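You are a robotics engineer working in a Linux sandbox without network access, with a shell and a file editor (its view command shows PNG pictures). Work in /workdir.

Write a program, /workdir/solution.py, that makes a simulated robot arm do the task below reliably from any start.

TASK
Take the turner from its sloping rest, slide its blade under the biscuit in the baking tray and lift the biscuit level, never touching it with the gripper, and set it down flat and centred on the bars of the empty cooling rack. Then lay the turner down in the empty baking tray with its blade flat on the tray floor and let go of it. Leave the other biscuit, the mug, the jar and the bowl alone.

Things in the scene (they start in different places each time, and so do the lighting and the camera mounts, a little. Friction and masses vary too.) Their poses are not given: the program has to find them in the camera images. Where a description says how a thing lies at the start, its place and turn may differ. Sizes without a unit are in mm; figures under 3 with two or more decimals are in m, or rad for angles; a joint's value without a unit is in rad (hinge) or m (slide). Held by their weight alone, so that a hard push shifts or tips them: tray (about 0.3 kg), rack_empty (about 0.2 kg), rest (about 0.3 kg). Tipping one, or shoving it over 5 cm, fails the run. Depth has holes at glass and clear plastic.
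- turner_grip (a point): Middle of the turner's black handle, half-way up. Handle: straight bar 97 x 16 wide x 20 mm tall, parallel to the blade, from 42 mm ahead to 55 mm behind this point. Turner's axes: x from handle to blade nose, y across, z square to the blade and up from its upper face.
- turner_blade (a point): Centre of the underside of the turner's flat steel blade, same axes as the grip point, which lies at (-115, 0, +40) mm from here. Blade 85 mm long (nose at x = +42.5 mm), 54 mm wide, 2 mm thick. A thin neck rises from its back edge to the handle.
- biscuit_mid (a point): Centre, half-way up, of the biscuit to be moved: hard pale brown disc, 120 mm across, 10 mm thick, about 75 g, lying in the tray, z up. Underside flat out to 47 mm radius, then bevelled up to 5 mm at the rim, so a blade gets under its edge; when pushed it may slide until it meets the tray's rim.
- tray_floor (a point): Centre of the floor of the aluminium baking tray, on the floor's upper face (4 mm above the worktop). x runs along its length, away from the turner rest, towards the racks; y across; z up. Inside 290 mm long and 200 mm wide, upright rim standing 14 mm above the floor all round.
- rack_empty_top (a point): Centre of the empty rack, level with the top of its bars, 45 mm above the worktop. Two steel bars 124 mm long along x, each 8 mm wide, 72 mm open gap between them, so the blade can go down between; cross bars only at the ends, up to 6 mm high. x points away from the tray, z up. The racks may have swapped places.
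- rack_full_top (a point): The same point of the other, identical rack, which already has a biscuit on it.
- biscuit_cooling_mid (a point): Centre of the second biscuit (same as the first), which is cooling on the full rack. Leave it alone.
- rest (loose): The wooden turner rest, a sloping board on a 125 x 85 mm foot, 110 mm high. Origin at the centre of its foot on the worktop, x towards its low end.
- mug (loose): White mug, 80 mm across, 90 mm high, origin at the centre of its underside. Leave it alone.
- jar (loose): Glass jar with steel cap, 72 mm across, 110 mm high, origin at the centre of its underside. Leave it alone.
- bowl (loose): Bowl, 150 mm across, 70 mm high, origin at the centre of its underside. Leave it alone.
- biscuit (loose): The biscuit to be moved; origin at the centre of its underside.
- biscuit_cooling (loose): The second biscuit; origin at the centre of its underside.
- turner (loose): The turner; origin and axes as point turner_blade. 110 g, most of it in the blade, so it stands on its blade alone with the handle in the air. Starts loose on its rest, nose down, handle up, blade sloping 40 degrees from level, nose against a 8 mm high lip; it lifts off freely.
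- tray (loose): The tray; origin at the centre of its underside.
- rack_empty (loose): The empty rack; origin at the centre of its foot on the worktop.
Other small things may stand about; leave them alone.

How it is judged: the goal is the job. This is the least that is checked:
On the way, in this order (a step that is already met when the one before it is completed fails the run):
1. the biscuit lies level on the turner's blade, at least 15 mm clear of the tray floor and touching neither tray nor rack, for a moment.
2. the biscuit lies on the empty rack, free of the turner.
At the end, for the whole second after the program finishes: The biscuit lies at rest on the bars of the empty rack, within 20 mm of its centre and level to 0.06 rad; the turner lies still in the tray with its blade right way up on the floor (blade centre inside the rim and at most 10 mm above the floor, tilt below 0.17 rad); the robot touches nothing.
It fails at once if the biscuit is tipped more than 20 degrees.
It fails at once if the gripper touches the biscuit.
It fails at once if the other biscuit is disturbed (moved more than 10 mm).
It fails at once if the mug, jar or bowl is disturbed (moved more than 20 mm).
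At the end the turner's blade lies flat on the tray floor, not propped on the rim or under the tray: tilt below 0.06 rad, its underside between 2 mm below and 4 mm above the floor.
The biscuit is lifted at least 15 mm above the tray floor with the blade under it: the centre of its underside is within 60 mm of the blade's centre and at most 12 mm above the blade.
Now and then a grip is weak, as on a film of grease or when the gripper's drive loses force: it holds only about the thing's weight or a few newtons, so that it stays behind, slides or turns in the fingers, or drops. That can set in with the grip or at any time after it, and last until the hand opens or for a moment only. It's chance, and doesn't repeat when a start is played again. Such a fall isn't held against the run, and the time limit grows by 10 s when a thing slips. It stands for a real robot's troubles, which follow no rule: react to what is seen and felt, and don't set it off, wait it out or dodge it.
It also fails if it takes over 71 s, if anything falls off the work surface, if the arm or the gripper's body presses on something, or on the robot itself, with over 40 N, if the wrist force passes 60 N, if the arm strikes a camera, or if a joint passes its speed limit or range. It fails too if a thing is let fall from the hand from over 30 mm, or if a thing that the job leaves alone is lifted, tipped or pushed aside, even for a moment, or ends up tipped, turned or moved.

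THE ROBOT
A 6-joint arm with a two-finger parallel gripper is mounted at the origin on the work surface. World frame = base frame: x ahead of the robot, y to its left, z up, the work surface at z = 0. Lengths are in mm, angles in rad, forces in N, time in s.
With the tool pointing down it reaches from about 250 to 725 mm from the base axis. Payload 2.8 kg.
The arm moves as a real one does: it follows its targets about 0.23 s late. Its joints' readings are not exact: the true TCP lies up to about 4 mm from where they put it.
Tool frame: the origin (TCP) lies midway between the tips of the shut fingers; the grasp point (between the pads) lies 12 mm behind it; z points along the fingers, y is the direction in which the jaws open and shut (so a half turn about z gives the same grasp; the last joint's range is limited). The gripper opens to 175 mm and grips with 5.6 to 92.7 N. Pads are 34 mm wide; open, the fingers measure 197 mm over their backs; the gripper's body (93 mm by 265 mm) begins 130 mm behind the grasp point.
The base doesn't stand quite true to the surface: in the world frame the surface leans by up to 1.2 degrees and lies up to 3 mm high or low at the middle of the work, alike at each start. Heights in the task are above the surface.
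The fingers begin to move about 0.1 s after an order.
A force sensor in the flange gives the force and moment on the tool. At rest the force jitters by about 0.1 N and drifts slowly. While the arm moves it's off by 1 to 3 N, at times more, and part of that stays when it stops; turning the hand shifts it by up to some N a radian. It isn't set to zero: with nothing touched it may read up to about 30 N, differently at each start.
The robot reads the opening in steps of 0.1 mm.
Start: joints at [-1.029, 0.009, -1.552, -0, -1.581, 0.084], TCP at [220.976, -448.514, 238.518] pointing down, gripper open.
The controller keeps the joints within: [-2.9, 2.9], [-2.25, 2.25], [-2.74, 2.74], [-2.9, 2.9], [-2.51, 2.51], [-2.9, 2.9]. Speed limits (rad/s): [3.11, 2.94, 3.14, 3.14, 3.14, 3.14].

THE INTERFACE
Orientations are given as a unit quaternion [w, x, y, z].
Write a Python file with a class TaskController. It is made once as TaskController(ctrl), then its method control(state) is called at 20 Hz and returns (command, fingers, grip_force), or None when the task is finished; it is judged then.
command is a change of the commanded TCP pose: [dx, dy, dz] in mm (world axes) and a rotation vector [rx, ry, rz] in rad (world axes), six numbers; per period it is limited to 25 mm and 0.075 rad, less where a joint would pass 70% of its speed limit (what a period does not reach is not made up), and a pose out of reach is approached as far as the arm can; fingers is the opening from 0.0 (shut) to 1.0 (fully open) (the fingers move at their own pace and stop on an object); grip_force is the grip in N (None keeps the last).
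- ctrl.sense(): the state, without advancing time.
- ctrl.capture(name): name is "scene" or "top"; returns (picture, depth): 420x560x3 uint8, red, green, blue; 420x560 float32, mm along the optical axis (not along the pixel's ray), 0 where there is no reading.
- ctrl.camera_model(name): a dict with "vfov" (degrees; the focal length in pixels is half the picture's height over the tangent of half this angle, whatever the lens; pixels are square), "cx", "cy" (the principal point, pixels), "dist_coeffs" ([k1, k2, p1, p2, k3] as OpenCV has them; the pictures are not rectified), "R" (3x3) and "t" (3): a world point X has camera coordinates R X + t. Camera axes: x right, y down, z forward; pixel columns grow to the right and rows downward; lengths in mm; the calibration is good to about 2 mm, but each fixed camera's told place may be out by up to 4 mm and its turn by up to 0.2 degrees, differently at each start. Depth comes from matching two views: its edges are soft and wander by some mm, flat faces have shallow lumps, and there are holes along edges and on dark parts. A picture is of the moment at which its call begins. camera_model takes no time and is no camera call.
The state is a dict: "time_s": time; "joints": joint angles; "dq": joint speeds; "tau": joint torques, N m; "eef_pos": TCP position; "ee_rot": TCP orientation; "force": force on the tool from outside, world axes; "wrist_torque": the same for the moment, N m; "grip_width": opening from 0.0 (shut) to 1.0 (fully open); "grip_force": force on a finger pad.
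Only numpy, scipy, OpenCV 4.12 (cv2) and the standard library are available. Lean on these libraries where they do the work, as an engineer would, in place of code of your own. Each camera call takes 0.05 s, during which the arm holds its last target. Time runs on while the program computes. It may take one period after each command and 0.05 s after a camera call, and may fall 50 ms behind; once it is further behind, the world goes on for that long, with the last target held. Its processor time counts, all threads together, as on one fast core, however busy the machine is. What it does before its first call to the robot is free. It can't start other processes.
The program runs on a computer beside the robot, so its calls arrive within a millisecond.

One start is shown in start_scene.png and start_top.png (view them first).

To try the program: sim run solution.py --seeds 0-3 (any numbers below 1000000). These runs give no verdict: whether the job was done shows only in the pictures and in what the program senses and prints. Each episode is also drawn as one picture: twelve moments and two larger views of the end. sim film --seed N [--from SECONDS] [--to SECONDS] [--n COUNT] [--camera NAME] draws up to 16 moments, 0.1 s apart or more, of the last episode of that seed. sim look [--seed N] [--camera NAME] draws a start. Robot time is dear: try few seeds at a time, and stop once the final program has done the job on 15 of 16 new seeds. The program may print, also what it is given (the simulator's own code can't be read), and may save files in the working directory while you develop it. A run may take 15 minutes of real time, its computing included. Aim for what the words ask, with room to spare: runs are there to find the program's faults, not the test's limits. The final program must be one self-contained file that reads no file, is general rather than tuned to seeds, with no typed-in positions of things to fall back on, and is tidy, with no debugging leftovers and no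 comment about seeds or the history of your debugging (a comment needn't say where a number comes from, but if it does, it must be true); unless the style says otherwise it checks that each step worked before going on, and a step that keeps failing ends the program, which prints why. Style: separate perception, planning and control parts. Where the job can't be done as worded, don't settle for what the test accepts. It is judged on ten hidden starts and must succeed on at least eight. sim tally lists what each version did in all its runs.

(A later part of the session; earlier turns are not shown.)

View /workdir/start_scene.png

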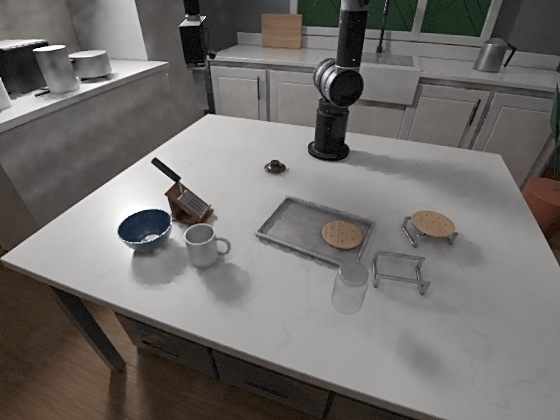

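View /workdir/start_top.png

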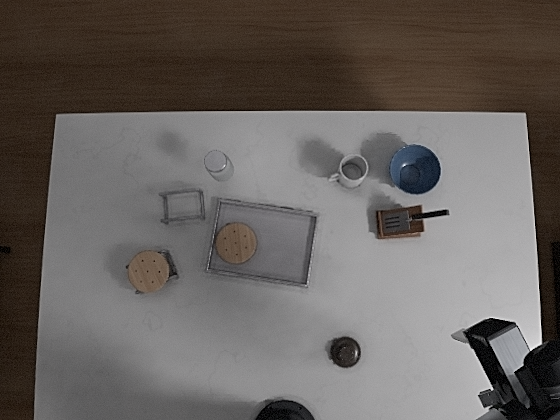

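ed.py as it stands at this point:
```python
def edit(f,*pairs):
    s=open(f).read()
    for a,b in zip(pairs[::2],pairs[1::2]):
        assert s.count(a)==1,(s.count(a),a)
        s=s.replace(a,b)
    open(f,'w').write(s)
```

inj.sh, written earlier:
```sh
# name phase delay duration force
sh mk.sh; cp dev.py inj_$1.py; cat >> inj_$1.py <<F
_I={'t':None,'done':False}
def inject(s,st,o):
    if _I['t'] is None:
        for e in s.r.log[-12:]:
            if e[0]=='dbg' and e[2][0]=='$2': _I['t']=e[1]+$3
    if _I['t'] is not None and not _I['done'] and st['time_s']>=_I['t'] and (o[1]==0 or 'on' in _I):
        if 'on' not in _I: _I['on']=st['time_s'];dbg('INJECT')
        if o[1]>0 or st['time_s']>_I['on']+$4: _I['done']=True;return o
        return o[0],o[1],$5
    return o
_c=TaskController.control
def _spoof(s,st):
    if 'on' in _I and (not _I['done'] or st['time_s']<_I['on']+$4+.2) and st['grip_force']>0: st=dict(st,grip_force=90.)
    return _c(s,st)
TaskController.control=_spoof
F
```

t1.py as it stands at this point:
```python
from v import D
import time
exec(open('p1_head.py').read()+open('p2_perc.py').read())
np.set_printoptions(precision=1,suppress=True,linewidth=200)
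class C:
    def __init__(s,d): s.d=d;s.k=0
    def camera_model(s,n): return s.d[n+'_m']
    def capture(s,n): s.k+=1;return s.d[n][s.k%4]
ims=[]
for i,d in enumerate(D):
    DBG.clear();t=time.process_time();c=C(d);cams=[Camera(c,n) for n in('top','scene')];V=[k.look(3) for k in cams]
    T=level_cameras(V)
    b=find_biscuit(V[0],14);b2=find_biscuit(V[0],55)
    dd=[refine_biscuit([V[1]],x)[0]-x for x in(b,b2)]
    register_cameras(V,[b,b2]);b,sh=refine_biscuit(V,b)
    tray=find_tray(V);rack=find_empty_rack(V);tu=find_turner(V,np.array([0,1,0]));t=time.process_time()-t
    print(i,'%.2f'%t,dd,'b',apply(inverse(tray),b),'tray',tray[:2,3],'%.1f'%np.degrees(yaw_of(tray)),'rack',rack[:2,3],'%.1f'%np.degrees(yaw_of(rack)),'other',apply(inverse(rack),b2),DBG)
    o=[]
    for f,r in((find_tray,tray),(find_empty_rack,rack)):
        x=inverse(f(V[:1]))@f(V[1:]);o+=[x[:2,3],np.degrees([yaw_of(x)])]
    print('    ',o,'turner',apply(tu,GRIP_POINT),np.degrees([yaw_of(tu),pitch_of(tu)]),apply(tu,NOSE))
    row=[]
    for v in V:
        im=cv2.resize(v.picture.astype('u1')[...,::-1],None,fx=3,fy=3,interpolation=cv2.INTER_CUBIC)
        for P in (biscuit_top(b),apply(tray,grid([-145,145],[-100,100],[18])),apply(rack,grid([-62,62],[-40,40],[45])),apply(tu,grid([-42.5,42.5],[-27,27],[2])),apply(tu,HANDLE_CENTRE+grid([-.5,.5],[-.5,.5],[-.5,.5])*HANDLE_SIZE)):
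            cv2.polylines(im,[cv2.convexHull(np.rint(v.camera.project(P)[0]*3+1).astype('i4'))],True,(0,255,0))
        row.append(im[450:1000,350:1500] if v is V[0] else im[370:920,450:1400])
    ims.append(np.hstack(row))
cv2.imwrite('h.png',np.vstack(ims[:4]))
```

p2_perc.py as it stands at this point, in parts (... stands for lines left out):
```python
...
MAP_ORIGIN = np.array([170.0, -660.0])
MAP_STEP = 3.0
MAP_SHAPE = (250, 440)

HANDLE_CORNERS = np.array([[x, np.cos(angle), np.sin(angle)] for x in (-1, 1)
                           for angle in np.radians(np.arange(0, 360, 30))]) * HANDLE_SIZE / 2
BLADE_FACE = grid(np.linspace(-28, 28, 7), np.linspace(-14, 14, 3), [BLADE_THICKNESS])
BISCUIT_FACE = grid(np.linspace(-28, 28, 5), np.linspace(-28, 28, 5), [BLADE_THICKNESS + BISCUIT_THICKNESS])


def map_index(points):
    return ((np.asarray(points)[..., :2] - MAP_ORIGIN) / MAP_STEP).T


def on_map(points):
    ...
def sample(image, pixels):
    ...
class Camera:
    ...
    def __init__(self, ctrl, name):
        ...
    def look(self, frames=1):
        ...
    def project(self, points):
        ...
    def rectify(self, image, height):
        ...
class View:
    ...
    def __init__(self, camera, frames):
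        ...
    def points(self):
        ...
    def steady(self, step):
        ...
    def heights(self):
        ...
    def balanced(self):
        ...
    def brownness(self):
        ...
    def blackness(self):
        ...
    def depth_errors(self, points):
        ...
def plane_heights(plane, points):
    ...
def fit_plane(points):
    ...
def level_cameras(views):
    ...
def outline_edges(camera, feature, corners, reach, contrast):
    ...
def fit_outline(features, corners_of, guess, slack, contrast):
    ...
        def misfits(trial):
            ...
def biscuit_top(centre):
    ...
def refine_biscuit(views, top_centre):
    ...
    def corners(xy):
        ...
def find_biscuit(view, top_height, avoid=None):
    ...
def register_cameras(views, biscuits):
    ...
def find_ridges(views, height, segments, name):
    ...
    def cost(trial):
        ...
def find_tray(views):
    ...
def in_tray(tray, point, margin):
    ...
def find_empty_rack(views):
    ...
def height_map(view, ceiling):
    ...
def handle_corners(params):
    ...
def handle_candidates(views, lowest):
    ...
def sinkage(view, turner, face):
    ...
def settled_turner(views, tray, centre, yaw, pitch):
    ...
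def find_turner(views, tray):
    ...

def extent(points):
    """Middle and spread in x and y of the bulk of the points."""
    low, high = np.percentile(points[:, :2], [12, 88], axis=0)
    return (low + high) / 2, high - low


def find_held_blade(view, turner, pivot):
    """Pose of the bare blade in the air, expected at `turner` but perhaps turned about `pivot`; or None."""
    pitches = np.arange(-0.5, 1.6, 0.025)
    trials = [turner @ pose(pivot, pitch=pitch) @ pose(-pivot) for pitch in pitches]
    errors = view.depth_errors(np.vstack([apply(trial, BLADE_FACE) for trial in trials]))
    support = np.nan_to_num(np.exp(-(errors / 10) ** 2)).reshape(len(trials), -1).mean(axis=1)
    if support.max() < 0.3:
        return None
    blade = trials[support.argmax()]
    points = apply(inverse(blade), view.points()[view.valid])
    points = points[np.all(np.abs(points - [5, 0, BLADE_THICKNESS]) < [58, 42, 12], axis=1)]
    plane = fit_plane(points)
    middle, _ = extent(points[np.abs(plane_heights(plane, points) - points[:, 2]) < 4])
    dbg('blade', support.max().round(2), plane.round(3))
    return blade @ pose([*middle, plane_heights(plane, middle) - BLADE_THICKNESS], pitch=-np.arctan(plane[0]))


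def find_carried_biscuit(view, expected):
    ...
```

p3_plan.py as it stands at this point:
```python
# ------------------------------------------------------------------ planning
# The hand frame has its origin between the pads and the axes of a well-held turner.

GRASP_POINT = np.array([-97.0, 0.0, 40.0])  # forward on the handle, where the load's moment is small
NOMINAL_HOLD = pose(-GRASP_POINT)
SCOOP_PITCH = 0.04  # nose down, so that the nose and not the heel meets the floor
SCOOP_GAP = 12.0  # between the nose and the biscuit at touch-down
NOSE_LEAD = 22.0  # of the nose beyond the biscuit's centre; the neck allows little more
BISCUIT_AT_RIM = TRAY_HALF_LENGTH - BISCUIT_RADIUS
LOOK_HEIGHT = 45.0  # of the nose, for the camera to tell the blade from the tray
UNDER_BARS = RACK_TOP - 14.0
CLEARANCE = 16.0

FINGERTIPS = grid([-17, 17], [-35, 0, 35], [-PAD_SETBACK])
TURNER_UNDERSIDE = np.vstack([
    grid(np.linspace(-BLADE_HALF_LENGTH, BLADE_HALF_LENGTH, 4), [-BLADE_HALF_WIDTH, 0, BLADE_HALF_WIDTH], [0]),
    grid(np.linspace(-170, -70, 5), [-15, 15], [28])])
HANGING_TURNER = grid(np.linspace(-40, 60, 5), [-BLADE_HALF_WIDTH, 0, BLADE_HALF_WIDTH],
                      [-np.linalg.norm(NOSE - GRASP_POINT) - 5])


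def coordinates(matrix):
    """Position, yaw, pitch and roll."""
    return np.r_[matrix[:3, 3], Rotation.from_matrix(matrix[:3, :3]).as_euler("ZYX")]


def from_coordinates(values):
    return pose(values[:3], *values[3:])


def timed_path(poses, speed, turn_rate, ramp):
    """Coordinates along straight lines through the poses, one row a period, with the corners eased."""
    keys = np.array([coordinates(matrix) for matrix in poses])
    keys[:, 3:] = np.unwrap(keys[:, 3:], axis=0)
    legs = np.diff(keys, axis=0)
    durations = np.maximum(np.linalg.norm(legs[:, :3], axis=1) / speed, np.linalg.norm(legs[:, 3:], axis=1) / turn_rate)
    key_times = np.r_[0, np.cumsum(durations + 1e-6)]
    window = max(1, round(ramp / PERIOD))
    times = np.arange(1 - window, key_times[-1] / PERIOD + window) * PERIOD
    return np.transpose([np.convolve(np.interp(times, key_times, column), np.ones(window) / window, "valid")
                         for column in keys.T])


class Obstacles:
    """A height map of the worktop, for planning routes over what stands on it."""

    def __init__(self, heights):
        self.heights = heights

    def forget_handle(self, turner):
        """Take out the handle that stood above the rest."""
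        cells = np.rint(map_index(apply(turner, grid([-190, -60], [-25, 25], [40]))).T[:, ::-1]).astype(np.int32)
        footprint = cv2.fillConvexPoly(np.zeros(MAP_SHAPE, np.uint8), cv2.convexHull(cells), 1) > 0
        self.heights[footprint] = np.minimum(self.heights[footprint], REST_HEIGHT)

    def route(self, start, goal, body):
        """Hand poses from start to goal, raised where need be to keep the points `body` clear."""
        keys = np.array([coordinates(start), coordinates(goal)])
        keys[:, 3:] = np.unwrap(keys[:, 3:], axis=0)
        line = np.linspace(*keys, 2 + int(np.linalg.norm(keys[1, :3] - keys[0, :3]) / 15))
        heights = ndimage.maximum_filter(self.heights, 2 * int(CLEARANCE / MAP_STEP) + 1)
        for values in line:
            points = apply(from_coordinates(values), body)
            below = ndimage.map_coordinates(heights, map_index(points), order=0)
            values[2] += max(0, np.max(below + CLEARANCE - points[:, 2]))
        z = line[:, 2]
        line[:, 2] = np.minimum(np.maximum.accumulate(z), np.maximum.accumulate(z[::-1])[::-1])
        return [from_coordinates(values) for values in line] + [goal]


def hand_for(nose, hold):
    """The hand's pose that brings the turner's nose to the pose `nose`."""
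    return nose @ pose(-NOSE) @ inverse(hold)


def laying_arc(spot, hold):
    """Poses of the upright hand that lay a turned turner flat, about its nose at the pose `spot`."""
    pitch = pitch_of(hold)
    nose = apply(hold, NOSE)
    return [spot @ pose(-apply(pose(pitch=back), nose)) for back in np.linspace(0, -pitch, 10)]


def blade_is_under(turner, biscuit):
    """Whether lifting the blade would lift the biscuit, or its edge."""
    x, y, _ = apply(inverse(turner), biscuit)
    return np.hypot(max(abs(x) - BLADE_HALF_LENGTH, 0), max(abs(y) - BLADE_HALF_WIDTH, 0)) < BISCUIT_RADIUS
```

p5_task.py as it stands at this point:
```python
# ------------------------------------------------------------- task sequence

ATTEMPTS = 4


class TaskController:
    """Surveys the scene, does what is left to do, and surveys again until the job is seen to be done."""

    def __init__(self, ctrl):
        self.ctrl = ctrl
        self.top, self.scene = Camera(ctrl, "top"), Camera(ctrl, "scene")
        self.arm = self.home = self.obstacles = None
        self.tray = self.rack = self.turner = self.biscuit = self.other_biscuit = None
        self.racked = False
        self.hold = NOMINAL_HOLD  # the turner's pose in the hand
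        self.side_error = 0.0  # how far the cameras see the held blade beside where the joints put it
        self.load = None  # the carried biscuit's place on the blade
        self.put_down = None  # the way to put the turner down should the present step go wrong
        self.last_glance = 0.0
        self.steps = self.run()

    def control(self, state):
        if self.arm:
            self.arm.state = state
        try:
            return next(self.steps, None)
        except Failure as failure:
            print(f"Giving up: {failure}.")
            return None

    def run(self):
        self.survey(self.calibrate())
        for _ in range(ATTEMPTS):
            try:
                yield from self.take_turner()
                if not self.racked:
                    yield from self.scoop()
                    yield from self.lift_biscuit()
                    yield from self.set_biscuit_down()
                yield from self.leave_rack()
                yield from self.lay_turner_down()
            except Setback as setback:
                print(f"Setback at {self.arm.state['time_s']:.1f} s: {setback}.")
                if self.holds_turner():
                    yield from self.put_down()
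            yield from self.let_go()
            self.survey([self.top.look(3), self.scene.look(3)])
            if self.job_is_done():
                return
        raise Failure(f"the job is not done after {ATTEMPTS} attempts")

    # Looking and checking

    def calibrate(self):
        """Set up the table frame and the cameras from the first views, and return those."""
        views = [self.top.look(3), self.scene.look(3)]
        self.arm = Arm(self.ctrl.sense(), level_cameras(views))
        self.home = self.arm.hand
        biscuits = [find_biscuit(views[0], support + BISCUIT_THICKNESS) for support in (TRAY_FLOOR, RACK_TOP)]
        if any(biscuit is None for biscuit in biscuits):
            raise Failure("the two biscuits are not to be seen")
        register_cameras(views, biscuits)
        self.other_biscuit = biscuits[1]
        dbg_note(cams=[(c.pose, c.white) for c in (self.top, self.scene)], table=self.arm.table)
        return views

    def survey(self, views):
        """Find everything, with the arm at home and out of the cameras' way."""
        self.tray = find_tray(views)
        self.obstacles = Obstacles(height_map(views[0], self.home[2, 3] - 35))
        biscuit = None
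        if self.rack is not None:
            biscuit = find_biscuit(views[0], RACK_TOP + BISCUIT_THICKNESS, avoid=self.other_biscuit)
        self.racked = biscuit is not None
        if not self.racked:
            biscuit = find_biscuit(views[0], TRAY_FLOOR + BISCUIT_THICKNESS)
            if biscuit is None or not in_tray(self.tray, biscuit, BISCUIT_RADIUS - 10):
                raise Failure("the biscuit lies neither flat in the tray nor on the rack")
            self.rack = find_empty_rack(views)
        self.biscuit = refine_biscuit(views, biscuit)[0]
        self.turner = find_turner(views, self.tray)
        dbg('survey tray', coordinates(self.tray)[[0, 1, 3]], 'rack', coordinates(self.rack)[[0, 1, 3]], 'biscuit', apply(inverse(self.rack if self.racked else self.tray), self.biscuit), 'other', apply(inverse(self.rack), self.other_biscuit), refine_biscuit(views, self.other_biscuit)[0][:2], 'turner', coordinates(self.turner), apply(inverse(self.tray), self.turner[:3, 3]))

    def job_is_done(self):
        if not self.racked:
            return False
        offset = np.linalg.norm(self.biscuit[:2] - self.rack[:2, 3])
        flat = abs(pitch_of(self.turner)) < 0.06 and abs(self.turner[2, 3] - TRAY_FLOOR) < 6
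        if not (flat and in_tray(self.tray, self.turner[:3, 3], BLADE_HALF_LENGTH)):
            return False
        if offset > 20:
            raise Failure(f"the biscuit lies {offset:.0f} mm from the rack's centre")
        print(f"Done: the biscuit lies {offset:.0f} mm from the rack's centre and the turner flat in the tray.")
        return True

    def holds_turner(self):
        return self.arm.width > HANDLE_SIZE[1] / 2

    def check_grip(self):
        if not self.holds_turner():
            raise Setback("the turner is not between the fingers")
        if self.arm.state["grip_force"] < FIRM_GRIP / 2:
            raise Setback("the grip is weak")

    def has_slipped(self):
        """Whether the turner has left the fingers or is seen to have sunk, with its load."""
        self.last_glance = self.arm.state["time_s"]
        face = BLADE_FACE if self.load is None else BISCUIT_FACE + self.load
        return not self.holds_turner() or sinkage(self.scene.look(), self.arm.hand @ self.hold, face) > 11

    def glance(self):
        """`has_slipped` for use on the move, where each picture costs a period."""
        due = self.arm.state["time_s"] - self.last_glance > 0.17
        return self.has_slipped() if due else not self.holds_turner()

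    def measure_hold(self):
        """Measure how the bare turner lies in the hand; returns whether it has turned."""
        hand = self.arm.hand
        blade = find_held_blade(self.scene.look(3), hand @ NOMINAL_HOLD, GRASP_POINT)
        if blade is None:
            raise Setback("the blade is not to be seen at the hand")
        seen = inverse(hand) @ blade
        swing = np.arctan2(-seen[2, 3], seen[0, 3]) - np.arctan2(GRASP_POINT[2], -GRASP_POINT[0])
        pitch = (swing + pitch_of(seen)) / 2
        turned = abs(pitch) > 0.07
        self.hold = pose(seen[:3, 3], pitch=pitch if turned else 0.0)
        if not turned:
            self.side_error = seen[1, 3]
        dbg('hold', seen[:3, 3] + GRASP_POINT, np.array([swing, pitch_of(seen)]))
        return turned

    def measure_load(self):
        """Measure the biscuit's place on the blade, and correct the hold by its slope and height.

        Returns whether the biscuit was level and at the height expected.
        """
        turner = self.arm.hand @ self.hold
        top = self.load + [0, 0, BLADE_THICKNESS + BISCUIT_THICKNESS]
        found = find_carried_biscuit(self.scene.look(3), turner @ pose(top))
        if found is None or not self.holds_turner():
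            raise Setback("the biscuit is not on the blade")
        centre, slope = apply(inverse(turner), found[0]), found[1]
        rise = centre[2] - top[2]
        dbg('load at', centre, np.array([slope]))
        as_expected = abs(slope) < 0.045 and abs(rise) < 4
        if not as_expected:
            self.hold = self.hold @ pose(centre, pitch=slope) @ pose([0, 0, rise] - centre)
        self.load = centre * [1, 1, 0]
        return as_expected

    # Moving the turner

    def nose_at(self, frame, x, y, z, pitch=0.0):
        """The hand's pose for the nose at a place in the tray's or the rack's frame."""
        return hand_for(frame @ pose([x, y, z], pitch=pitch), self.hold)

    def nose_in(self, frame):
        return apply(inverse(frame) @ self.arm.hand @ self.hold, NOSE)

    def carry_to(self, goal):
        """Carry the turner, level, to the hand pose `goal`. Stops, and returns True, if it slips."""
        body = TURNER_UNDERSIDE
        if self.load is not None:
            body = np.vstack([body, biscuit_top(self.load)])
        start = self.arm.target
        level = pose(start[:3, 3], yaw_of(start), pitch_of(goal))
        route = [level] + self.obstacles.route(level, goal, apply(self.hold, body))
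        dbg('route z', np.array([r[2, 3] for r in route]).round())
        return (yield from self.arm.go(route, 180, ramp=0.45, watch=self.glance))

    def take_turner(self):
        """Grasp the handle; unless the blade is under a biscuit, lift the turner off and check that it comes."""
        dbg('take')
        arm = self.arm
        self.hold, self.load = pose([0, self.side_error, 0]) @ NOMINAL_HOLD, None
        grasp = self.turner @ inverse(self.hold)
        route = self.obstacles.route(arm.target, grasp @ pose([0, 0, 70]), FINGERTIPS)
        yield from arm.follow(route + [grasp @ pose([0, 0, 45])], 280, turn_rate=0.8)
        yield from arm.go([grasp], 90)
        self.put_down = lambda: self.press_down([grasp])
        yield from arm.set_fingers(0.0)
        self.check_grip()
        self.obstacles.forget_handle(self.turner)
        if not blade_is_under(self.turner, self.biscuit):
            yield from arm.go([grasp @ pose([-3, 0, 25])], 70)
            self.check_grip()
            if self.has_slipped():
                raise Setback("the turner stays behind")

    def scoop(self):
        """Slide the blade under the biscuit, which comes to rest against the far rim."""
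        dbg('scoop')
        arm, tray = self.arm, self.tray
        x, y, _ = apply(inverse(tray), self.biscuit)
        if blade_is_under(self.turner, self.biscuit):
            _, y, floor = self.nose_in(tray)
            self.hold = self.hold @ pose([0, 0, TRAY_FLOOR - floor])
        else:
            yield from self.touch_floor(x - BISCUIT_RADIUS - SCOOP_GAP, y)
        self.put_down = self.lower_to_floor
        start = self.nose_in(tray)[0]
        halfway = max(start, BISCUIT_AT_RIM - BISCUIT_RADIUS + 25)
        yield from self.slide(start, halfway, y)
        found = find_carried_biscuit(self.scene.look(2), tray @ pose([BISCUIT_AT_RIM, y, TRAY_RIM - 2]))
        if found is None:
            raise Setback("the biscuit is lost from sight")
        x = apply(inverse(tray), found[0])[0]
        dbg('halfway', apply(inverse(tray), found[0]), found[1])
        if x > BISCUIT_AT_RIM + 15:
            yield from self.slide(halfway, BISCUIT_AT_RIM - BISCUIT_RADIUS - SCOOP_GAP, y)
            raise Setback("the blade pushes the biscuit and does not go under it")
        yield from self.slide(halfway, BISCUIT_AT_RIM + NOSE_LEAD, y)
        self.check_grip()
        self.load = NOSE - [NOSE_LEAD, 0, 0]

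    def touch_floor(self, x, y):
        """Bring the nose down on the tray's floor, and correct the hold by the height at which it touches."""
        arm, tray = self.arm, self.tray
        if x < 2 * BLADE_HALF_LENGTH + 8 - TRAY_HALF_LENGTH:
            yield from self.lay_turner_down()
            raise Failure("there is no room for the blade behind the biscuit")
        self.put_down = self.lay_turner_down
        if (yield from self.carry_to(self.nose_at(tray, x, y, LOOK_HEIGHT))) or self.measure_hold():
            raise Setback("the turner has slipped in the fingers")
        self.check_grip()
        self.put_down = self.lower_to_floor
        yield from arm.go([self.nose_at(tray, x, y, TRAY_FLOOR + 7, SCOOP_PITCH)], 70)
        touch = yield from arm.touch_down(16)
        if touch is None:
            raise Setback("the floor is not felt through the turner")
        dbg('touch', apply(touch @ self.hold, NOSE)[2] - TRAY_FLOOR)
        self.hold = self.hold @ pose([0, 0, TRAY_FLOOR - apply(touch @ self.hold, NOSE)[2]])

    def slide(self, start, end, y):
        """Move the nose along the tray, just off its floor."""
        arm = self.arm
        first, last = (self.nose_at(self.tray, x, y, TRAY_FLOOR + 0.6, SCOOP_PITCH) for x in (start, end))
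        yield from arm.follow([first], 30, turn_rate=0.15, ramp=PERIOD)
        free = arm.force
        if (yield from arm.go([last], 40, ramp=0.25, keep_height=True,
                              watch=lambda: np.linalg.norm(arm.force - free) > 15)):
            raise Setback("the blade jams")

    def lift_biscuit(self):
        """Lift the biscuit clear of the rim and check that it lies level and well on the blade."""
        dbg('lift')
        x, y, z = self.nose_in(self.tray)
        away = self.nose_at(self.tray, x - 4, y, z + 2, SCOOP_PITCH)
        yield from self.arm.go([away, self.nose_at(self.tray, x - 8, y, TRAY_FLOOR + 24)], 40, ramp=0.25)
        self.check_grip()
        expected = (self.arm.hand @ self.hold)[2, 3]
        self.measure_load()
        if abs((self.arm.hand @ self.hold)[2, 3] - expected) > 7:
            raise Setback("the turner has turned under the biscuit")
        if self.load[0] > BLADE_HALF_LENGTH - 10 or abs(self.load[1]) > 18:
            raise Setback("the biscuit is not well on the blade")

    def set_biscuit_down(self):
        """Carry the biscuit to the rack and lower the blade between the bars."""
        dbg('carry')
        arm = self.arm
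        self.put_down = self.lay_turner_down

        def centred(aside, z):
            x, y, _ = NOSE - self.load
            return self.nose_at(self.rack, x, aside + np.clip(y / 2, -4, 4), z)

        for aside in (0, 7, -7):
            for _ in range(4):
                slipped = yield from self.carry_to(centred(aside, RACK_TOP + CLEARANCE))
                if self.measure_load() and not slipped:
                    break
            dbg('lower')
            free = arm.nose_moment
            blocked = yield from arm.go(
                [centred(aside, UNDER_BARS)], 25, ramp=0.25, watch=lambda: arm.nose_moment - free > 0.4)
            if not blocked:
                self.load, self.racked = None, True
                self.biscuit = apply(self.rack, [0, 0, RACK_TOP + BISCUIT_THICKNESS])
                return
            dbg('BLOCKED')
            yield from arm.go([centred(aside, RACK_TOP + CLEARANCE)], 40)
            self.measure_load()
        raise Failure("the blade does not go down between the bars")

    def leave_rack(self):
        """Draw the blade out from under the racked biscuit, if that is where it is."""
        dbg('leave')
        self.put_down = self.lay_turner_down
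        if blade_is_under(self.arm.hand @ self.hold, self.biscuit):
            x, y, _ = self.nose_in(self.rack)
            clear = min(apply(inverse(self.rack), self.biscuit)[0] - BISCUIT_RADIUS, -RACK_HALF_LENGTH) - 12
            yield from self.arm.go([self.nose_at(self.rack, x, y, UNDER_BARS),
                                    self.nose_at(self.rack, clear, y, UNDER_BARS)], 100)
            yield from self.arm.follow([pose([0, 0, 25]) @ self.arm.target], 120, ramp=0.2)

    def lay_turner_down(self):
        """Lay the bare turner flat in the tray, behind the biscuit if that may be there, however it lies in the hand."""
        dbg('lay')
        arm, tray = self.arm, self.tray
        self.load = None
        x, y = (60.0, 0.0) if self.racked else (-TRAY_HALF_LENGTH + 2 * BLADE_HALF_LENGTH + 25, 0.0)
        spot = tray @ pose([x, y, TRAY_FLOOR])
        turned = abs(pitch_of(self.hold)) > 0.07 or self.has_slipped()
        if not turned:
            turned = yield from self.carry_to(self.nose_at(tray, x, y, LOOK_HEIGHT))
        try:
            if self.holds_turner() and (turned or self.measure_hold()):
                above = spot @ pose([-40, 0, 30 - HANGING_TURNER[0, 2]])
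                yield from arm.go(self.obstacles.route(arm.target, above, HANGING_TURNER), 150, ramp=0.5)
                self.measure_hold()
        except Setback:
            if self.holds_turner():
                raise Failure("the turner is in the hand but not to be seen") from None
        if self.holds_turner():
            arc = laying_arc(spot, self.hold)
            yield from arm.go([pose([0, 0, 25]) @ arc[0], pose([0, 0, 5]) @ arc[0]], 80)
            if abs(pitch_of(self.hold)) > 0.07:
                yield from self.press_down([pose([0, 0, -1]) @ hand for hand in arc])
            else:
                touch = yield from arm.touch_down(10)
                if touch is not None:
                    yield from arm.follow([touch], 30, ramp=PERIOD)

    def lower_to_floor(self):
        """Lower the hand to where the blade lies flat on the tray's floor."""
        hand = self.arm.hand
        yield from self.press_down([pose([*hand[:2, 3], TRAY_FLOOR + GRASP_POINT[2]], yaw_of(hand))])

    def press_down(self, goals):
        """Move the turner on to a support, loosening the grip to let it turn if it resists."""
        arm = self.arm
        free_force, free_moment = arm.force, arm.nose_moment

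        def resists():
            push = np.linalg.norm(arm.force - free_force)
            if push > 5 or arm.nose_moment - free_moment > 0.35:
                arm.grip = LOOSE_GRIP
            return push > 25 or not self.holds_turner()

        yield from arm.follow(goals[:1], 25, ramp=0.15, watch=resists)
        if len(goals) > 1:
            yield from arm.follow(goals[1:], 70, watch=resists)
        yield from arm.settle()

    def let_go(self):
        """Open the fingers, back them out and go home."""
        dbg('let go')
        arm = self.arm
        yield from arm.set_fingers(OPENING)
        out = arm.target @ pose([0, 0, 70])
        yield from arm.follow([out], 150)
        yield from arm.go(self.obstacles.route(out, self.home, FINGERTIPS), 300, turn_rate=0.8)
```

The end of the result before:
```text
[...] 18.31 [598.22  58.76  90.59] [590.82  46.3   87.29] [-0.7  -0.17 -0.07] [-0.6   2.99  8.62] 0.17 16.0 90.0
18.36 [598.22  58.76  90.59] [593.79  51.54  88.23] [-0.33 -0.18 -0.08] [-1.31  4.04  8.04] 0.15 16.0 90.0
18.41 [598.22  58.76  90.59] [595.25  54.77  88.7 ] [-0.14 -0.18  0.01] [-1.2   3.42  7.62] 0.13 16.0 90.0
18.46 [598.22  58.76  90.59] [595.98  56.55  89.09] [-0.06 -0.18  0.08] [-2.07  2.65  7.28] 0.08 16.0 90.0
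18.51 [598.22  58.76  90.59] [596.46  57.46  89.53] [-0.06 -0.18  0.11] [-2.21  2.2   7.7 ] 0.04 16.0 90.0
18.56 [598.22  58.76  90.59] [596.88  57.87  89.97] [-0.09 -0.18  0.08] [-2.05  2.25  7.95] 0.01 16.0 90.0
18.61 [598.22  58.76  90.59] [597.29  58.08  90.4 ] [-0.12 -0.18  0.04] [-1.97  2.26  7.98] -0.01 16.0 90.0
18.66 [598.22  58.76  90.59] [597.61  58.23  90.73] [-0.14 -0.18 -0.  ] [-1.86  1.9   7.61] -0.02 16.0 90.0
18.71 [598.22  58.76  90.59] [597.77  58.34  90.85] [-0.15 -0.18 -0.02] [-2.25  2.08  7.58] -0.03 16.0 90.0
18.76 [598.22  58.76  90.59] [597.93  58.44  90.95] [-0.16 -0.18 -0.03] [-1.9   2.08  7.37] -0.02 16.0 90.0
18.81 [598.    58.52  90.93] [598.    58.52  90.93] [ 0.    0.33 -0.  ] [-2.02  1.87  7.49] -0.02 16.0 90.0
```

```bash
cd /workdir; python3 - <<'E'
from ed import edit
s=open('p2_perc.py').read()
a=s.index('def find_held_blade');b=s.index('    points = apply(inverse(blade)')
s=s[:a]+'''def find_swing(view, turner, pivot, face):
    """The pose `turner`, turned about `pivot` until its points `face` lie on the seen surface; or None."""
    trials = [turner @ pose(pivot, pitch=pitch) @ pose(-pivot) for pitch in np.arange(-0.5, 1.6, 0.025)]
    errors = view.depth_errors(np.vstack([apply(trial, face) for trial in trials]))
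    support = np.nan_to_num(np.exp(-(errors / 10) ** 2)).reshape(len(trials), -1).mean(axis=1)
    dbg('swing', support.max().round(2), round(support.argmax() * .025 - .5, 2))
    return trials[support.argmax()] if support.max() > 0.3 else None


def refine_blade(view, blade):
    """Pose of the bare blade in the air, from a close guess."""
'''+s[b:]
open('p2_perc.py','w').write(s)
edit('p2_perc.py',"    dbg('blade', support.max().round(2), plane.round(3))\n","")
s=open('p3_plan.py').read()
a=s.index('def laying_arc');b=s.index('def blade_is_under')
s=s[:a]+'''def laying_arc(hand, hold, support):
    """Hand poses that turn a nose-down turner flat about its nose, which lies at the height `support`."""
    turner = hand @ hold
    nose = apply(turner, NOSE)
    reach = apply(inverse(pose(nose, yaw_of(hand))), hand[:3, 3])
    spot = [*nose[:2], support]
    return [pose(apply(pose(spot, yaw_of(hand), back), reach), yaw_of(hand), pitch_of(hand))
            for back in np.linspace(0, -pitch_of(turner), 10)]


def is_well_on_blade(load):
    """Whether a biscuit whose centre is at `load`, in the turner's frame, can be carried."""
    return 0 < load[0] < BLADE_HALF_LENGTH - 8 and abs(load[1]) < 18


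'''+s[b:]
open('p3_plan.py','w').write(s)
edit('p3_plan.py',
'''    def route(self''','''    def gap(self, points):
        """The least height of the points above what lies under them."""
        return np.min(points[:, 2] - ndimage.map_coordinates(self.heights, map_index(points), order=0))

    def route(self''',
'''        heights = ndimage.maximum_filter(self.heights, 2 * int(CLEARANCE / MAP_STEP) + 1)
        for values in line:
            points = apply(from_coordinates(values), body)
            below = ndimage.map_coordinates(heights, map_index(points), order=0)
            values[2] += max(0, np.max(below + CLEARANCE - points[:, 2]))
''','''        grown = Obstacles(ndimage.maximum_filter(self.heights, 2 * int(CLEARANCE / MAP_STEP) + 1))
        for values in line:
            values[2] += max(0, CLEARANCE - grown.gap(apply(from_coordinates(values), body)))
''',
'''TURNER_UNDERSIDE = np.vstack([
    grid(np.linspace(-BLADE_HALF_LENGTH, BLADE_HALF_LENGTH, 4), [-BLADE_HALF_WIDTH, 0, BLADE_HALF_WIDTH], [0]),
    grid(np.linspace(-170, -70, 5), [-15, 15], [28])])
HANGING_TURNER = grid(np.linspace(-40, 60, 5), [-BLADE_HALF_WIDTH, 0, BLADE_HALF_WIDTH],
                      [-np.linalg.norm(NOSE - GRASP_POINT) - 5])
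''','''BLADE_SIDES = [-BLADE_HALF_WIDTH, 0, BLADE_HALF_WIDTH]
BLADE_UNDERSIDE = grid(np.linspace(-BLADE_HALF_LENGTH, BLADE_HALF_LENGTH, 4), BLADE_SIDES, [0])
HANDLE_UNDERSIDE = grid(np.linspace(-176, -70, 8), [-15, 0, 15], [28])
HANGING_DEPTH = np.linalg.norm(NOSE - GRASP_POINT) + 5
HANGING_TURNER = grid(np.linspace(-40, 60, 5), BLADE_SIDES, [-HANGING_DEPTH])
''',
'''def laying_arc''','''def touch_down_pitch(obstacles, spot):
    """The least pitch, with the nose at the pose `spot`, that keeps the handle clear of what stands behind."""
    for pitch in SCOOP_PITCH + np.arange(0, 0.2, 0.04):
        if obstacles.gap(apply(spot @ pose(pitch=pitch) @ pose(-NOSE), HANDLE_UNDERSIDE)) > 6:
            break
    return pitch


def laying_arc''')
E
cat > p5_task.py <<'E'
# ------------------------------------------------------------- task sequence

ATTEMPTS = 4
TURNED = 0.07  # pitch in the hand from which the turner counts as having slipped


class TaskController:
    """Surveys the scene, does what is left to do, and surveys again until the job is seen to be done."""

    def __init__(self, ctrl):
        self.ctrl = ctrl
        self.top, self.scene = Camera(ctrl, "top"), Camera(ctrl, "scene")
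        self.arm = self.home = self.obstacles = None
        self.tray = self.rack = self.turner = None
        self.biscuit = self.other_biscuit = None  # centres of their upper faces
        self.racked = False
        self.hold = NOMINAL_HOLD  # the turner's pose in the hand
        self.side_error = 0.0  # how far the cameras see the held blade beside where the joints put it
        self.load = None  # the carried biscuit's place on the blade
        self.put_down = None  # the way to put the turner down should the present step go wrong
        self.last_glance = 0.0
        self.steps = self.run()

    def control(self, state):
        if self.arm:
            self.arm.state = state
        try:
            return next(self.steps, None)
        except Failure as failure:
            print(f"Giving up: {failure}.")
            return None

    def run(self):
        self.survey(self.calibrate())
        for _ in range(ATTEMPTS):
            try:
                yield from self.take_turner()
                if not self.racked:
                    if self.biscuit_is_in_tray():
                        yield from self.scoop()
                    yield from self.lift_biscuit()
                    yield from self.set_biscuit_down()
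                yield from self.leave_rack()
                yield from self.lay_turner_down()
            except Setback as setback:
                print(f"Setback at {self.arm.state['time_s']:.1f} s: {setback}.")
                if self.holds_turner():
                    yield from self.put_down()
            yield from self.let_go()
            self.survey([self.top.look(3), self.scene.look(3)])
            if self.racked and self.turner_is_laid_down():
                print(f"Done: the biscuit lies {self.off_centre():.0f} mm from the rack's centre, "
                      "and the turner flat in the tray.")
                return
        raise Failure(f"the job is not done after {ATTEMPTS} attempts")

    # Looking and checking

    def calibrate(self):
        """Set up the table frame and the cameras from the first views, and return those."""
        views = [self.top.look(3), self.scene.look(3)]
        self.arm = Arm(self.ctrl.sense(), level_cameras(views))
        self.home = self.arm.hand
        biscuits = [find_biscuit(views[0], support + BISCUIT_THICKNESS) for support in (TRAY_FLOOR, RACK_TOP)]
        if any(biscuit is None for biscuit in biscuits):
            raise Failure("the two biscuits are not to be seen")
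        register_cameras(views, biscuits)
        self.other_biscuit = biscuits[1]
        dbg_note(cams=[(c.pose, c.white) for c in (self.top, self.scene)], table=self.arm.table)
        return views

    def survey(self, views):
        """Find everything, with the arm at home and out of the cameras' way."""
        self.obstacles = Obstacles(height_map(views[0], self.home[2, 3] - 35))
        self.tray = find_tray(views)
        self.turner = find_turner(views, self.tray)
        self.biscuit = find_loose_biscuit(views, self.turner, self.other_biscuit)
        if self.biscuit_is_in_tray():
            self.rack = find_empty_rack(views)
        elif self.rack is None:
            raise Failure("there is no biscuit in the tray")
        dbg('survey tray', coordinates(self.tray)[[0, 1, 3]], 'rack', coordinates(self.rack)[[0, 1, 3]], 'biscuit', apply(inverse(self.tray if self.biscuit_is_in_tray() else self.rack), self.biscuit), 'other', apply(inverse(self.rack), self.other_biscuit), refine_biscuit(views, self.other_biscuit)[0][:2], 'turner', coordinates(self.turner), apply(inverse(self.tray), self.turner[:3, 3]))
        self.racked = self.biscuit[2] > RACK_TOP and self.off_centre() < 20
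        on_blade = is_well_on_blade(apply(inverse(self.turner), self.biscuit))
        if not (self.racked or self.biscuit_is_in_tray() or on_blade):
            raise Failure("the biscuit lies neither in the tray, nor on the blade, nor centred on the rack")

    def biscuit_is_in_tray(self):
        return self.biscuit[2] < RACK_TOP and in_tray(self.tray, self.biscuit, BISCUIT_RADIUS - 10)

    def off_centre(self):
        return np.linalg.norm(self.biscuit[:2] - self.rack[:2, 3])

    def turner_is_laid_down(self):
        flat = abs(pitch_of(self.turner)) < 0.06 and abs(self.turner[2, 3] - TRAY_FLOOR) < 4
        return flat and in_tray(self.tray, self.turner[:3, 3], BLADE_HALF_WIDTH)

    def holds_turner(self):
        return self.arm.width > HANDLE_SIZE[1] / 2

    def check_grip(self):
        if not self.holds_turner():
            raise Setback("the turner is not between the fingers")
        if self.arm.state["grip_force"] < FIRM_GRIP / 2:
            raise Setback("the grip is weak")

    def has_slipped(self):
        """Whether the turner has left the fingers or is seen to have sunk, with its load."""
        self.last_glance = self.arm.state["time_s"]
        face = BLADE_FACE if self.load is None else BISCUIT_FACE + self.load
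        return not self.holds_turner() or sinkage(self.scene.look(), self.arm.hand @ self.hold, face) > 11

    def glance(self):
        """`has_slipped` for use on the move, where each picture costs a period."""
        due = self.arm.state["time_s"] - self.last_glance > 0.17
        return self.has_slipped() if due else not self.holds_turner()

    def measure_hold(self):
        """Measure how the bare turner lies in the hand. Returns whether it has turned, or None if it is not seen."""
        hand, view = self.arm.hand, self.scene.look(3)
        blade = find_swing(view, hand @ NOMINAL_HOLD, GRASP_POINT, BLADE_FACE)
        if blade is None:
            return None
        seen = inverse(hand) @ refine_blade(view, blade)
        swing = np.arctan2(-seen[2, 3], seen[0, 3]) - np.arctan2(GRASP_POINT[2], -GRASP_POINT[0])
        pitch = (swing + pitch_of(seen)) / 2
        dbg('hold', seen[:3, 3] + GRASP_POINT, np.array([swing, pitch_of(seen)]))
        if abs(pitch) > TURNED:
            self.hold = pose(seen[:3, 3], pitch=pitch)
            return True
        self.hold, self.side_error = pose(seen[:3, 3]), seen[1, 3]
        return False

    def measure_load(self):
        """Measure the biscuit's place on the blade, and correct the hold by the biscuit's slope and height.

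        Returns how far the blade is below where it was thought to be.
        """
        hand, view = self.arm.hand, self.scene.look(3)
        expected = hand @ self.hold
        turner = expected
        if sinkage(view, expected, BISCUIT_FACE + self.load) > 7:
            turner = find_swing(view, expected, GRASP_POINT, BISCUIT_FACE + self.load)
        found = None if turner is None else find_carried_biscuit(view, turner @ pose(self.load + BISCUIT_ON_BLADE))
        if found is None or abs(found[1]) > 0.2 or not self.holds_turner():
            self.load = None
            raise Setback("the biscuit is not on the blade")
        centre, slope = apply(inverse(turner), found[0]), found[1]
        dbg('load at', centre, np.array([slope]))
        self.load = centre * [1, 1, 0]
        if abs(slope) > 0.045 or abs(centre[2] - BISCUIT_ON_BLADE[2]) > 4:
            turner = turner @ pose(centre, pitch=slope) @ pose(-self.load - BISCUIT_ON_BLADE)
        self.hold = inverse(hand) @ turner
        return apply(expected, self.load)[2] - apply(turner, self.load)[2]

    # Moving the turner

    def nose_at(self, frame, x, y, z, pitch=0.0):
        """The hand's pose for the nose at a place in the given frame."""
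        return frame @ pose([x, y, z], pitch=pitch) @ pose(-NOSE) @ inverse(self.hold)

    def nose_in(self, frame):
        return apply(inverse(frame) @ self.arm.hand @ self.hold, NOSE)

    def carry_to(self, goal):
        """Carry the turner, level, to the hand pose `goal`. Stops, and returns True, if it slips."""
        body = [BLADE_UNDERSIDE, HANDLE_UNDERSIDE] + ([] if self.load is None else [biscuit_top(self.load)])
        level = pose(self.arm.target[:3, 3], yaw_of(self.arm.target), pitch_of(goal))
        route = [level] + self.obstacles.route(level, goal, apply(self.hold, np.vstack(body)))
        return (yield from self.arm.go(route, 180, ramp=0.45, watch=self.glance))

    def take_turner(self):
        """Grasp the handle; unless the blade is under the biscuit, lift the turner off and check that it comes."""
        dbg('take')
        arm = self.arm
        self.hold, self.load = pose([0, self.side_error, 0]) @ NOMINAL_HOLD, None
        grasp = self.turner @ inverse(self.hold)
        route = self.obstacles.route(arm.target, grasp @ pose([0, 0, 70]), FINGERTIPS)
        yield from arm.follow(route + [grasp @ pose([0, 0, 45])], 280, turn_rate=0.8)
        yield from arm.go([grasp], 90)
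        self.put_down = lambda: self.press_down([grasp])
        yield from arm.set_fingers(0.0)
        self.check_grip()
        self.obstacles.forget_handle(self.turner)
        if not blade_is_under(self.turner, self.biscuit):
            yield from arm.go([grasp @ pose([-3, 0, 25])], 70)
            self.check_grip()
            if self.has_slipped():
                raise Setback("the turner stays behind")

    def scoop(self):
        """Slide the blade under the biscuit, which comes to rest against the far rim."""
        dbg('scoop')
        tray = self.tray
        x, y, _ = apply(inverse(tray), self.biscuit)
        if blade_is_under(self.turner, self.biscuit):
            _, y, floor = self.nose_in(tray)
            self.hold = self.hold @ pose([0, 0, TRAY_FLOOR - floor])
        else:
            yield from self.touch_floor(x - BISCUIT_RADIUS - SCOOP_GAP, y)
        self.put_down = self.lower_to_floor
        yield from self.slide(max(self.nose_in(tray)[0], BISCUIT_AT_RIM - BISCUIT_RADIUS + 25), y)
        found = find_carried_biscuit(self.scene.look(3), tray @ pose([BISCUIT_AT_RIM, y, TRAY_FLOOR] + BISCUIT_ON_BLADE))
        dbg('halfway', found and (apply(inverse(tray), found[0]), round(found[1], 3)))
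        if found is not None and apply(inverse(tray), found[0])[0] > BISCUIT_AT_RIM + 15:
            yield from self.slide(BISCUIT_AT_RIM - BISCUIT_RADIUS - SCOOP_GAP, y)
            raise Setback("the blade pushes the biscuit and does not go under it")
        yield from self.slide(BISCUIT_AT_RIM + NOSE_LEAD, y)
        self.check_grip()
        self.biscuit = apply(tray, [BISCUIT_AT_RIM, y, TRAY_FLOOR] + BISCUIT_ON_BLADE)

    def touch_floor(self, x, y):
        """Bring the nose down on the tray's floor, and correct the hold by the height at which it touches."""
        arm, tray = self.arm, self.tray
        self.put_down = self.lay_turner_down
        if x < REARMOST_NOSE:
            raise Setback("there is no room for the blade behind the biscuit")
        slipped = yield from self.carry_to(self.nose_at(tray, x, y, LOOK_HEIGHT))
        if slipped or self.measure_hold() is not False:
            raise Setback("the turner has slipped in the fingers")
        self.check_grip()
        self.put_down = self.lower_to_floor
        pitch = touch_down_pitch(self.obstacles, tray @ pose([x, y, TRAY_FLOOR]))
        yield from arm.go([self.nose_at(tray, x, y, TRAY_FLOOR + 6, pitch)], 70)
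        touch = yield from arm.touch_down(14)
        if touch is None:
            raise Setback("the floor is not felt through the turner")
        dbg('touch', apply(touch @ self.hold, NOSE)[2] - TRAY_FLOOR, pitch)
        self.hold = self.hold @ pose([0, 0, TRAY_FLOOR - apply(touch @ self.hold, NOSE)[2]])

    def slide(self, x, y):
        """Move the nose along the tray, just off its floor."""
        arm, tray, z = self.arm, self.tray, TRAY_FLOOR + 0.6
        pitch = max(SCOOP_PITCH, pitch_of(arm.target @ self.hold))
        yield from arm.follow([self.nose_at(tray, self.nose_in(tray)[0], y, z, pitch)], 30, turn_rate=0.15, ramp=PERIOD)
        free = arm.force
        jammed = yield from arm.go([self.nose_at(tray, x, y, z, SCOOP_PITCH)], 40, ramp=0.25, keep_height=True,
                                   watch=lambda: np.linalg.norm(arm.force - free) > 15)
        if jammed:
            raise Setback("the blade jams")

    def lift_biscuit(self):
        """Back the biscuit off the rim, lift it, and check that it lies well on the blade."""
        dbg('lift')
        turner = self.arm.hand @ self.hold
        self.load = apply(inverse(turner), self.biscuit) * [1, 1, 0]
        nose = pose(apply(turner, NOSE), yaw_of(turner))
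        lift = self.biscuit[2] - BISCUIT_THICKNESS + 22 - nose[2, 3]
        yield from self.arm.go([self.nose_at(nose, -4, 0, 2, pitch_of(turner)), self.nose_at(nose, -8, 0, lift)],
                               40, ramp=0.25)
        self.check_grip()
        if self.measure_load() > 7:
            raise Setback("the turner has turned under the biscuit")
        if not is_well_on_blade(self.load):
            raise Setback("the biscuit is not well on the blade")

    def over_rack(self, aside, z):
        """The hand's pose that centres the biscuit, with a shift across that leaves the blade room between the bars."""
        x, y, _ = NOSE - self.load
        return self.nose_at(self.rack, x, aside + np.clip(y / 2, -4, 4), z)

    def carry_to_rack(self, aside):
        """Carry the biscuit to just above the rack, levelling the blade again if it turns on the way."""
        for _ in range(4):
            slipped = yield from self.carry_to(self.over_rack(aside, RACK_TOP + CLEARANCE))
            sunk = self.measure_load()
            if not slipped and abs(sunk) < 4 and abs(pitch_of(self.arm.hand @ self.hold)) < 0.045:
                return
            self.check_grip()
            if abs(pitch_of(self.hold)) > 0.7:
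                break
        raise Setback("the turner keeps turning under the biscuit")

    def set_biscuit_down(self):
        """Lower the blade between the bars, trying a little to either side if it lands on one."""
        dbg('carry')
        arm = self.arm
        self.put_down = lambda: self.lay_turner_down() if self.load is None else self.lay_flat_here()
        for aside in (0, 7, -7):
            yield from self.carry_to_rack(aside)
            dbg('lower')
            free = arm.nose_moment
            blocked = yield from arm.go([self.over_rack(aside, UNDER_BARS)], 25, ramp=0.25,
                                        watch=lambda: arm.nose_moment - free > 0.4)
            if not blocked:
                self.load, self.racked = None, True
                self.biscuit = apply(self.rack, [0, 0, RACK_TOP + BISCUIT_THICKNESS])
                return
            dbg('BLOCKED')
            yield from arm.go([self.over_rack(aside, RACK_TOP + CLEARANCE)], 40)
            self.measure_load()
        raise Failure("the blade does not go down between the bars")

    def leave_rack(self):
        """Draw the blade out from under the racked biscuit, if that is where it is."""
        dbg('leave')
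        self.put_down = self.lay_turner_down
        if blade_is_under(self.arm.hand @ self.hold, self.biscuit):
            x, y, _ = self.nose_in(self.rack)
            clear = min(apply(inverse(self.rack), self.biscuit)[0] - BISCUIT_RADIUS, -RACK_HALF_LENGTH) - 12
            yield from self.arm.go([self.nose_at(self.rack, along, y, UNDER_BARS) for along in (x, clear)], 100)
            yield from self.arm.follow([pose([0, 0, 25]) @ self.arm.target], 120, ramp=0.2)

    def lay_turner_down(self):
        """Lay the bare turner flat in the tray, behind the biscuit's place, however it lies in the hand."""
        dbg('lay')
        arm, tray = self.arm, self.tray
        x, y = 60.0, 0.0
        if not self.racked:
            x, y, _ = apply(inverse(tray), self.biscuit) - [BISCUIT_RADIUS + SCOOP_GAP, 0, 0]
            x, y = np.clip(x, REARMOST_NOSE, 20), np.clip(y, -40, 40)
        hanging = abs(pitch_of(self.hold)) > 0.2 or self.has_slipped()
        if not hanging:
            hanging = yield from self.carry_to(self.nose_at(tray, x, y, LOOK_HEIGHT))
            hanging = hanging or self.measure_hold() is None
        if hanging and self.holds_turner():
            above = tray @ pose([x - 40, y, TRAY_FLOOR + 30 + HANGING_DEPTH])
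            yield from arm.go(self.obstacles.route(arm.target, above, HANGING_TURNER), 150, ramp=0.5,
                              watch=lambda: not self.holds_turner())
            if self.measure_hold() is None and self.holds_turner():
                raise Failure("the turner is in the hand but not to be seen")
        if not self.holds_turner():
            return
        pitch = pitch_of(self.hold)
        yield from arm.go([self.nose_at(tray, x, y, TRAY_FLOOR + z, pitch) for z in (25, 5)], 80)
        if abs(pitch) > TURNED:
            yield from self.press_down(laying_arc(arm.hand, self.hold, TRAY_FLOOR - 1))
        else:
            yield from arm.touch_down(12)

    def lay_flat_here(self):
        """Lay the turned turner flat, with its load, on whatever its nose has sunk to."""
        support = max(0.0, self.nose_in(np.eye(4))[2] - 15)
        yield from self.press_down(laying_arc(self.arm.hand, self.hold, support))

    def lower_to_floor(self):
        """Lower the hand to where the blade lies flat on the tray's floor."""
        hand = self.arm.hand
        yield from self.press_down([pose([*hand[:2, 3], TRAY_FLOOR + GRASP_POINT[2]], yaw_of(hand))])

    def press_down(self, goals):
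        """Move the turner on to a support, loosening the grip to let it turn if it resists."""
        arm = self.arm
        free_force, free_moment = arm.force, arm.nose_moment

        def must_stop():
            push = np.linalg.norm(arm.force - free_force)
            if push > 5 or arm.nose_moment - free_moment > 0.35:
                arm.grip = LOOSE_GRIP
            return push > 25 or not self.holds_turner()

        stopped = yield from arm.follow(goals[:1], 25, ramp=0.15, watch=must_stop)
        if not stopped:
            yield from arm.follow(goals, 70, watch=must_stop)
        yield from arm.settle()

    def let_go(self):
        """Open the fingers, back them out and go home."""
        dbg('let go')
        arm = self.arm
        yield from arm.set_fingers(OPENING)
        out = arm.target @ pose([0, 0, 70])
        yield from arm.follow([out], 150)
        yield from arm.go(self.obstacles.route(out, self.home, FINGERTIPS), 300, turn_rate=0.8)
E
python3 - <<'E'
from ed import edit
edit('p3_plan.py','''def hand_for(nose, hold):
    """The hand's pose that brings the turner's nose to the pose `nose`."""
    return nose @ pose(-NOSE) @ inverse(hold)


''','','LOOK_HEIGHT =','REARMOST_NOSE = 2 * BLADE_HALF_LENGTH + 8 - TRAY_HALF_LENGTH  # in the tray, for the heel to clear the rim\nLOOK_HEIGHT =')
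edit('p2_perc.py','BISCUIT_FACE = grid(np.linspace(-28, 28, 5), np.linspace(-28, 28, 5), [BLADE_THICKNESS + BISCUIT_THICKNESS])',
'BISCUIT_ON_BLADE = np.array([0, 0, BLADE_THICKNESS + BISCUIT_THICKNESS])\nBISCUIT_FACE = grid(np.linspace(-28, 28, 5), np.linspace(-28, 28, 5), [0]) + BISCUIT_ON_BLADE')
open('p2_perc.py','a').write('''def find_loose_biscuit(views, turner, other):
    """Centre of the upper face of the biscuit to be moved: on a rack, lying low, or sloping on the turner."""
    for support in (TRAY_FLOOR, RACK_TOP):
        biscuit = find_biscuit(views[0], support + BISCUIT_THICKNESS, avoid=other)
        if biscuit is not None:
            return refine_biscuit(views, biscuit)[0]
    found = find_carried_biscuit(views[0], turner @ pose(NOSE / 2 + BISCUIT_ON_BLADE))
    if found is None:
        raise Failure("the biscuit is not to be seen lying flat")
    return found[0]


''')
E
sh inj.sh F carry 1.0 0.3 5.6; sh inj.sh G carry 0.9 99 5.6
(sim run inj_F.py --seeds 10-10; sim run inj_G.py --seeds 11-11) | grep -v -E " load [0-9]|gap|cand"
```

```text
seed 10: ran (31.99 s, 0.59 s of it while the program computed)
  peaks (forces smoothed over 0.04 s; joint_speed as a share of its limit): {'wrist_N': 5.05, 'joint_speed': 0.44}
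  printed:
    0.0 survey tray [588.88 -28.03   1.47] rack [388.4  238.93   1.87] biscuit [ 61.33 -20.73  14.  ] other [  -2.73 -232.77   55.  ] [611.02 308.41] turner [ 579.83 -347.36   51.53    1.6     0.7     0.  ] [-318.52  -24.38   51.53]
    0.0 take
    5.1 scoop
    8.5 swing 0.94 0.03
    8.5 hold [-1.76 -5.01 -1.89] [ 0.02 -0.  ]
    11.7 touch -1.2113456990680684 0.04
    14.0 halfway (array([ 83.4 , -21.  ,  14.45]), np.float64(0.041))
    16.2 lift
    17.4 load at [19.1  -5.32 11.7 ] [0.02]
    17.4 carry
    18.4 INJECT
    19.3 swing 0.46 0.38
    Setback at 19.3 s: the biscuit is not on the blade.
    19.3 lay
    22.0 swing 0.93 0.3
    22.0 hold [-16.12  -5.9  -25.98] [0.29 0.28]
    26.2 let go
    30.2 survey tray [588.93 -28.05   1.47] rack [388.4  238.93   1.87] biscuit [ -42.98 -107.88   14.  ] other [  -2.73 -232.77   55.  ] [610.96 308.17] turner [607.01 -58.86   4.     1.45   0.     0.  ] [-28.73 -21.23   4.  ]
    Giving up: the biscuit lies neither in the tray, nor on the blade, nor centred on the rack.
    log /workdir/logs/1882532 t 30.2
seed 10 drawn, picture: /workdir/pics/film_25_10.png
1 run
seed 11: ran (30.55 s, 0.75 s of it while the program computed)
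  peaks (forces smoothed over 0.04 s; joint_speed as a share of its limit): {'wrist_N': 4.82, 'joint_speed': 0.63}
  printed:
    0.0 survey tray [496.93  52.65   1.43] rack [421.96 406.32   1.78] biscuit [48.54 23.75 14.  ] other [-105.09 -160.6    55.  ] [600.37 336.5 ] turner [ 439.61 -268.59   51.73    1.61    0.7     0.  ] [-326.09   11.97   51.73]
    0.0 take
    4.5 scoop
    7.8 swing 0.95 0.0
    7.8 hold [-5.2   0.49 -1.66] [ 0.03 -0.01]
    10.8 touch -1.113533808050704 0.04
    13.3 halfway (array([83.7 , 24.21, 14.55]), np.float64(0.007))
    15.6 lift
    16.7 load at [17.26  0.48 11.88] [0.02]
    16.7 carry
    17.6 INJECT
    18.5 swing 0.6 0.25
    18.5 load at [51.76 -5.57 15.61] [-0.15]
    19.9 swing 0.81 0.28
    19.9 load at [56.37 -6.85 11.36] [0.13]
    21.5 swing 0.96 0.3
    21.5 load at [55.27 -8.7  11.59] [-0.01]
    Setback at 21.5 s: the turner keeps turning under the biscuit.
    23.9 let go
    28.4 survey tray [497.18  52.63   1.43] rack [421.96 406.32   1.78] biscuit [-119.48  -15.8    14.  ] other [-105.09 -160.6    55.  ] [600.34 336.37] turner [452.87 245.06  10.81   1.6    0.2    0.  ] [184.21  71.15  10.81]
    Giving up: the biscuit lies neither in the tray, nor on the blade, nor centred on the rack.
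    log /workdir/logs/1894179 t 28.4
seed 11 drawn, picture: /workdir/pics/film_26_11.png
1 run
```

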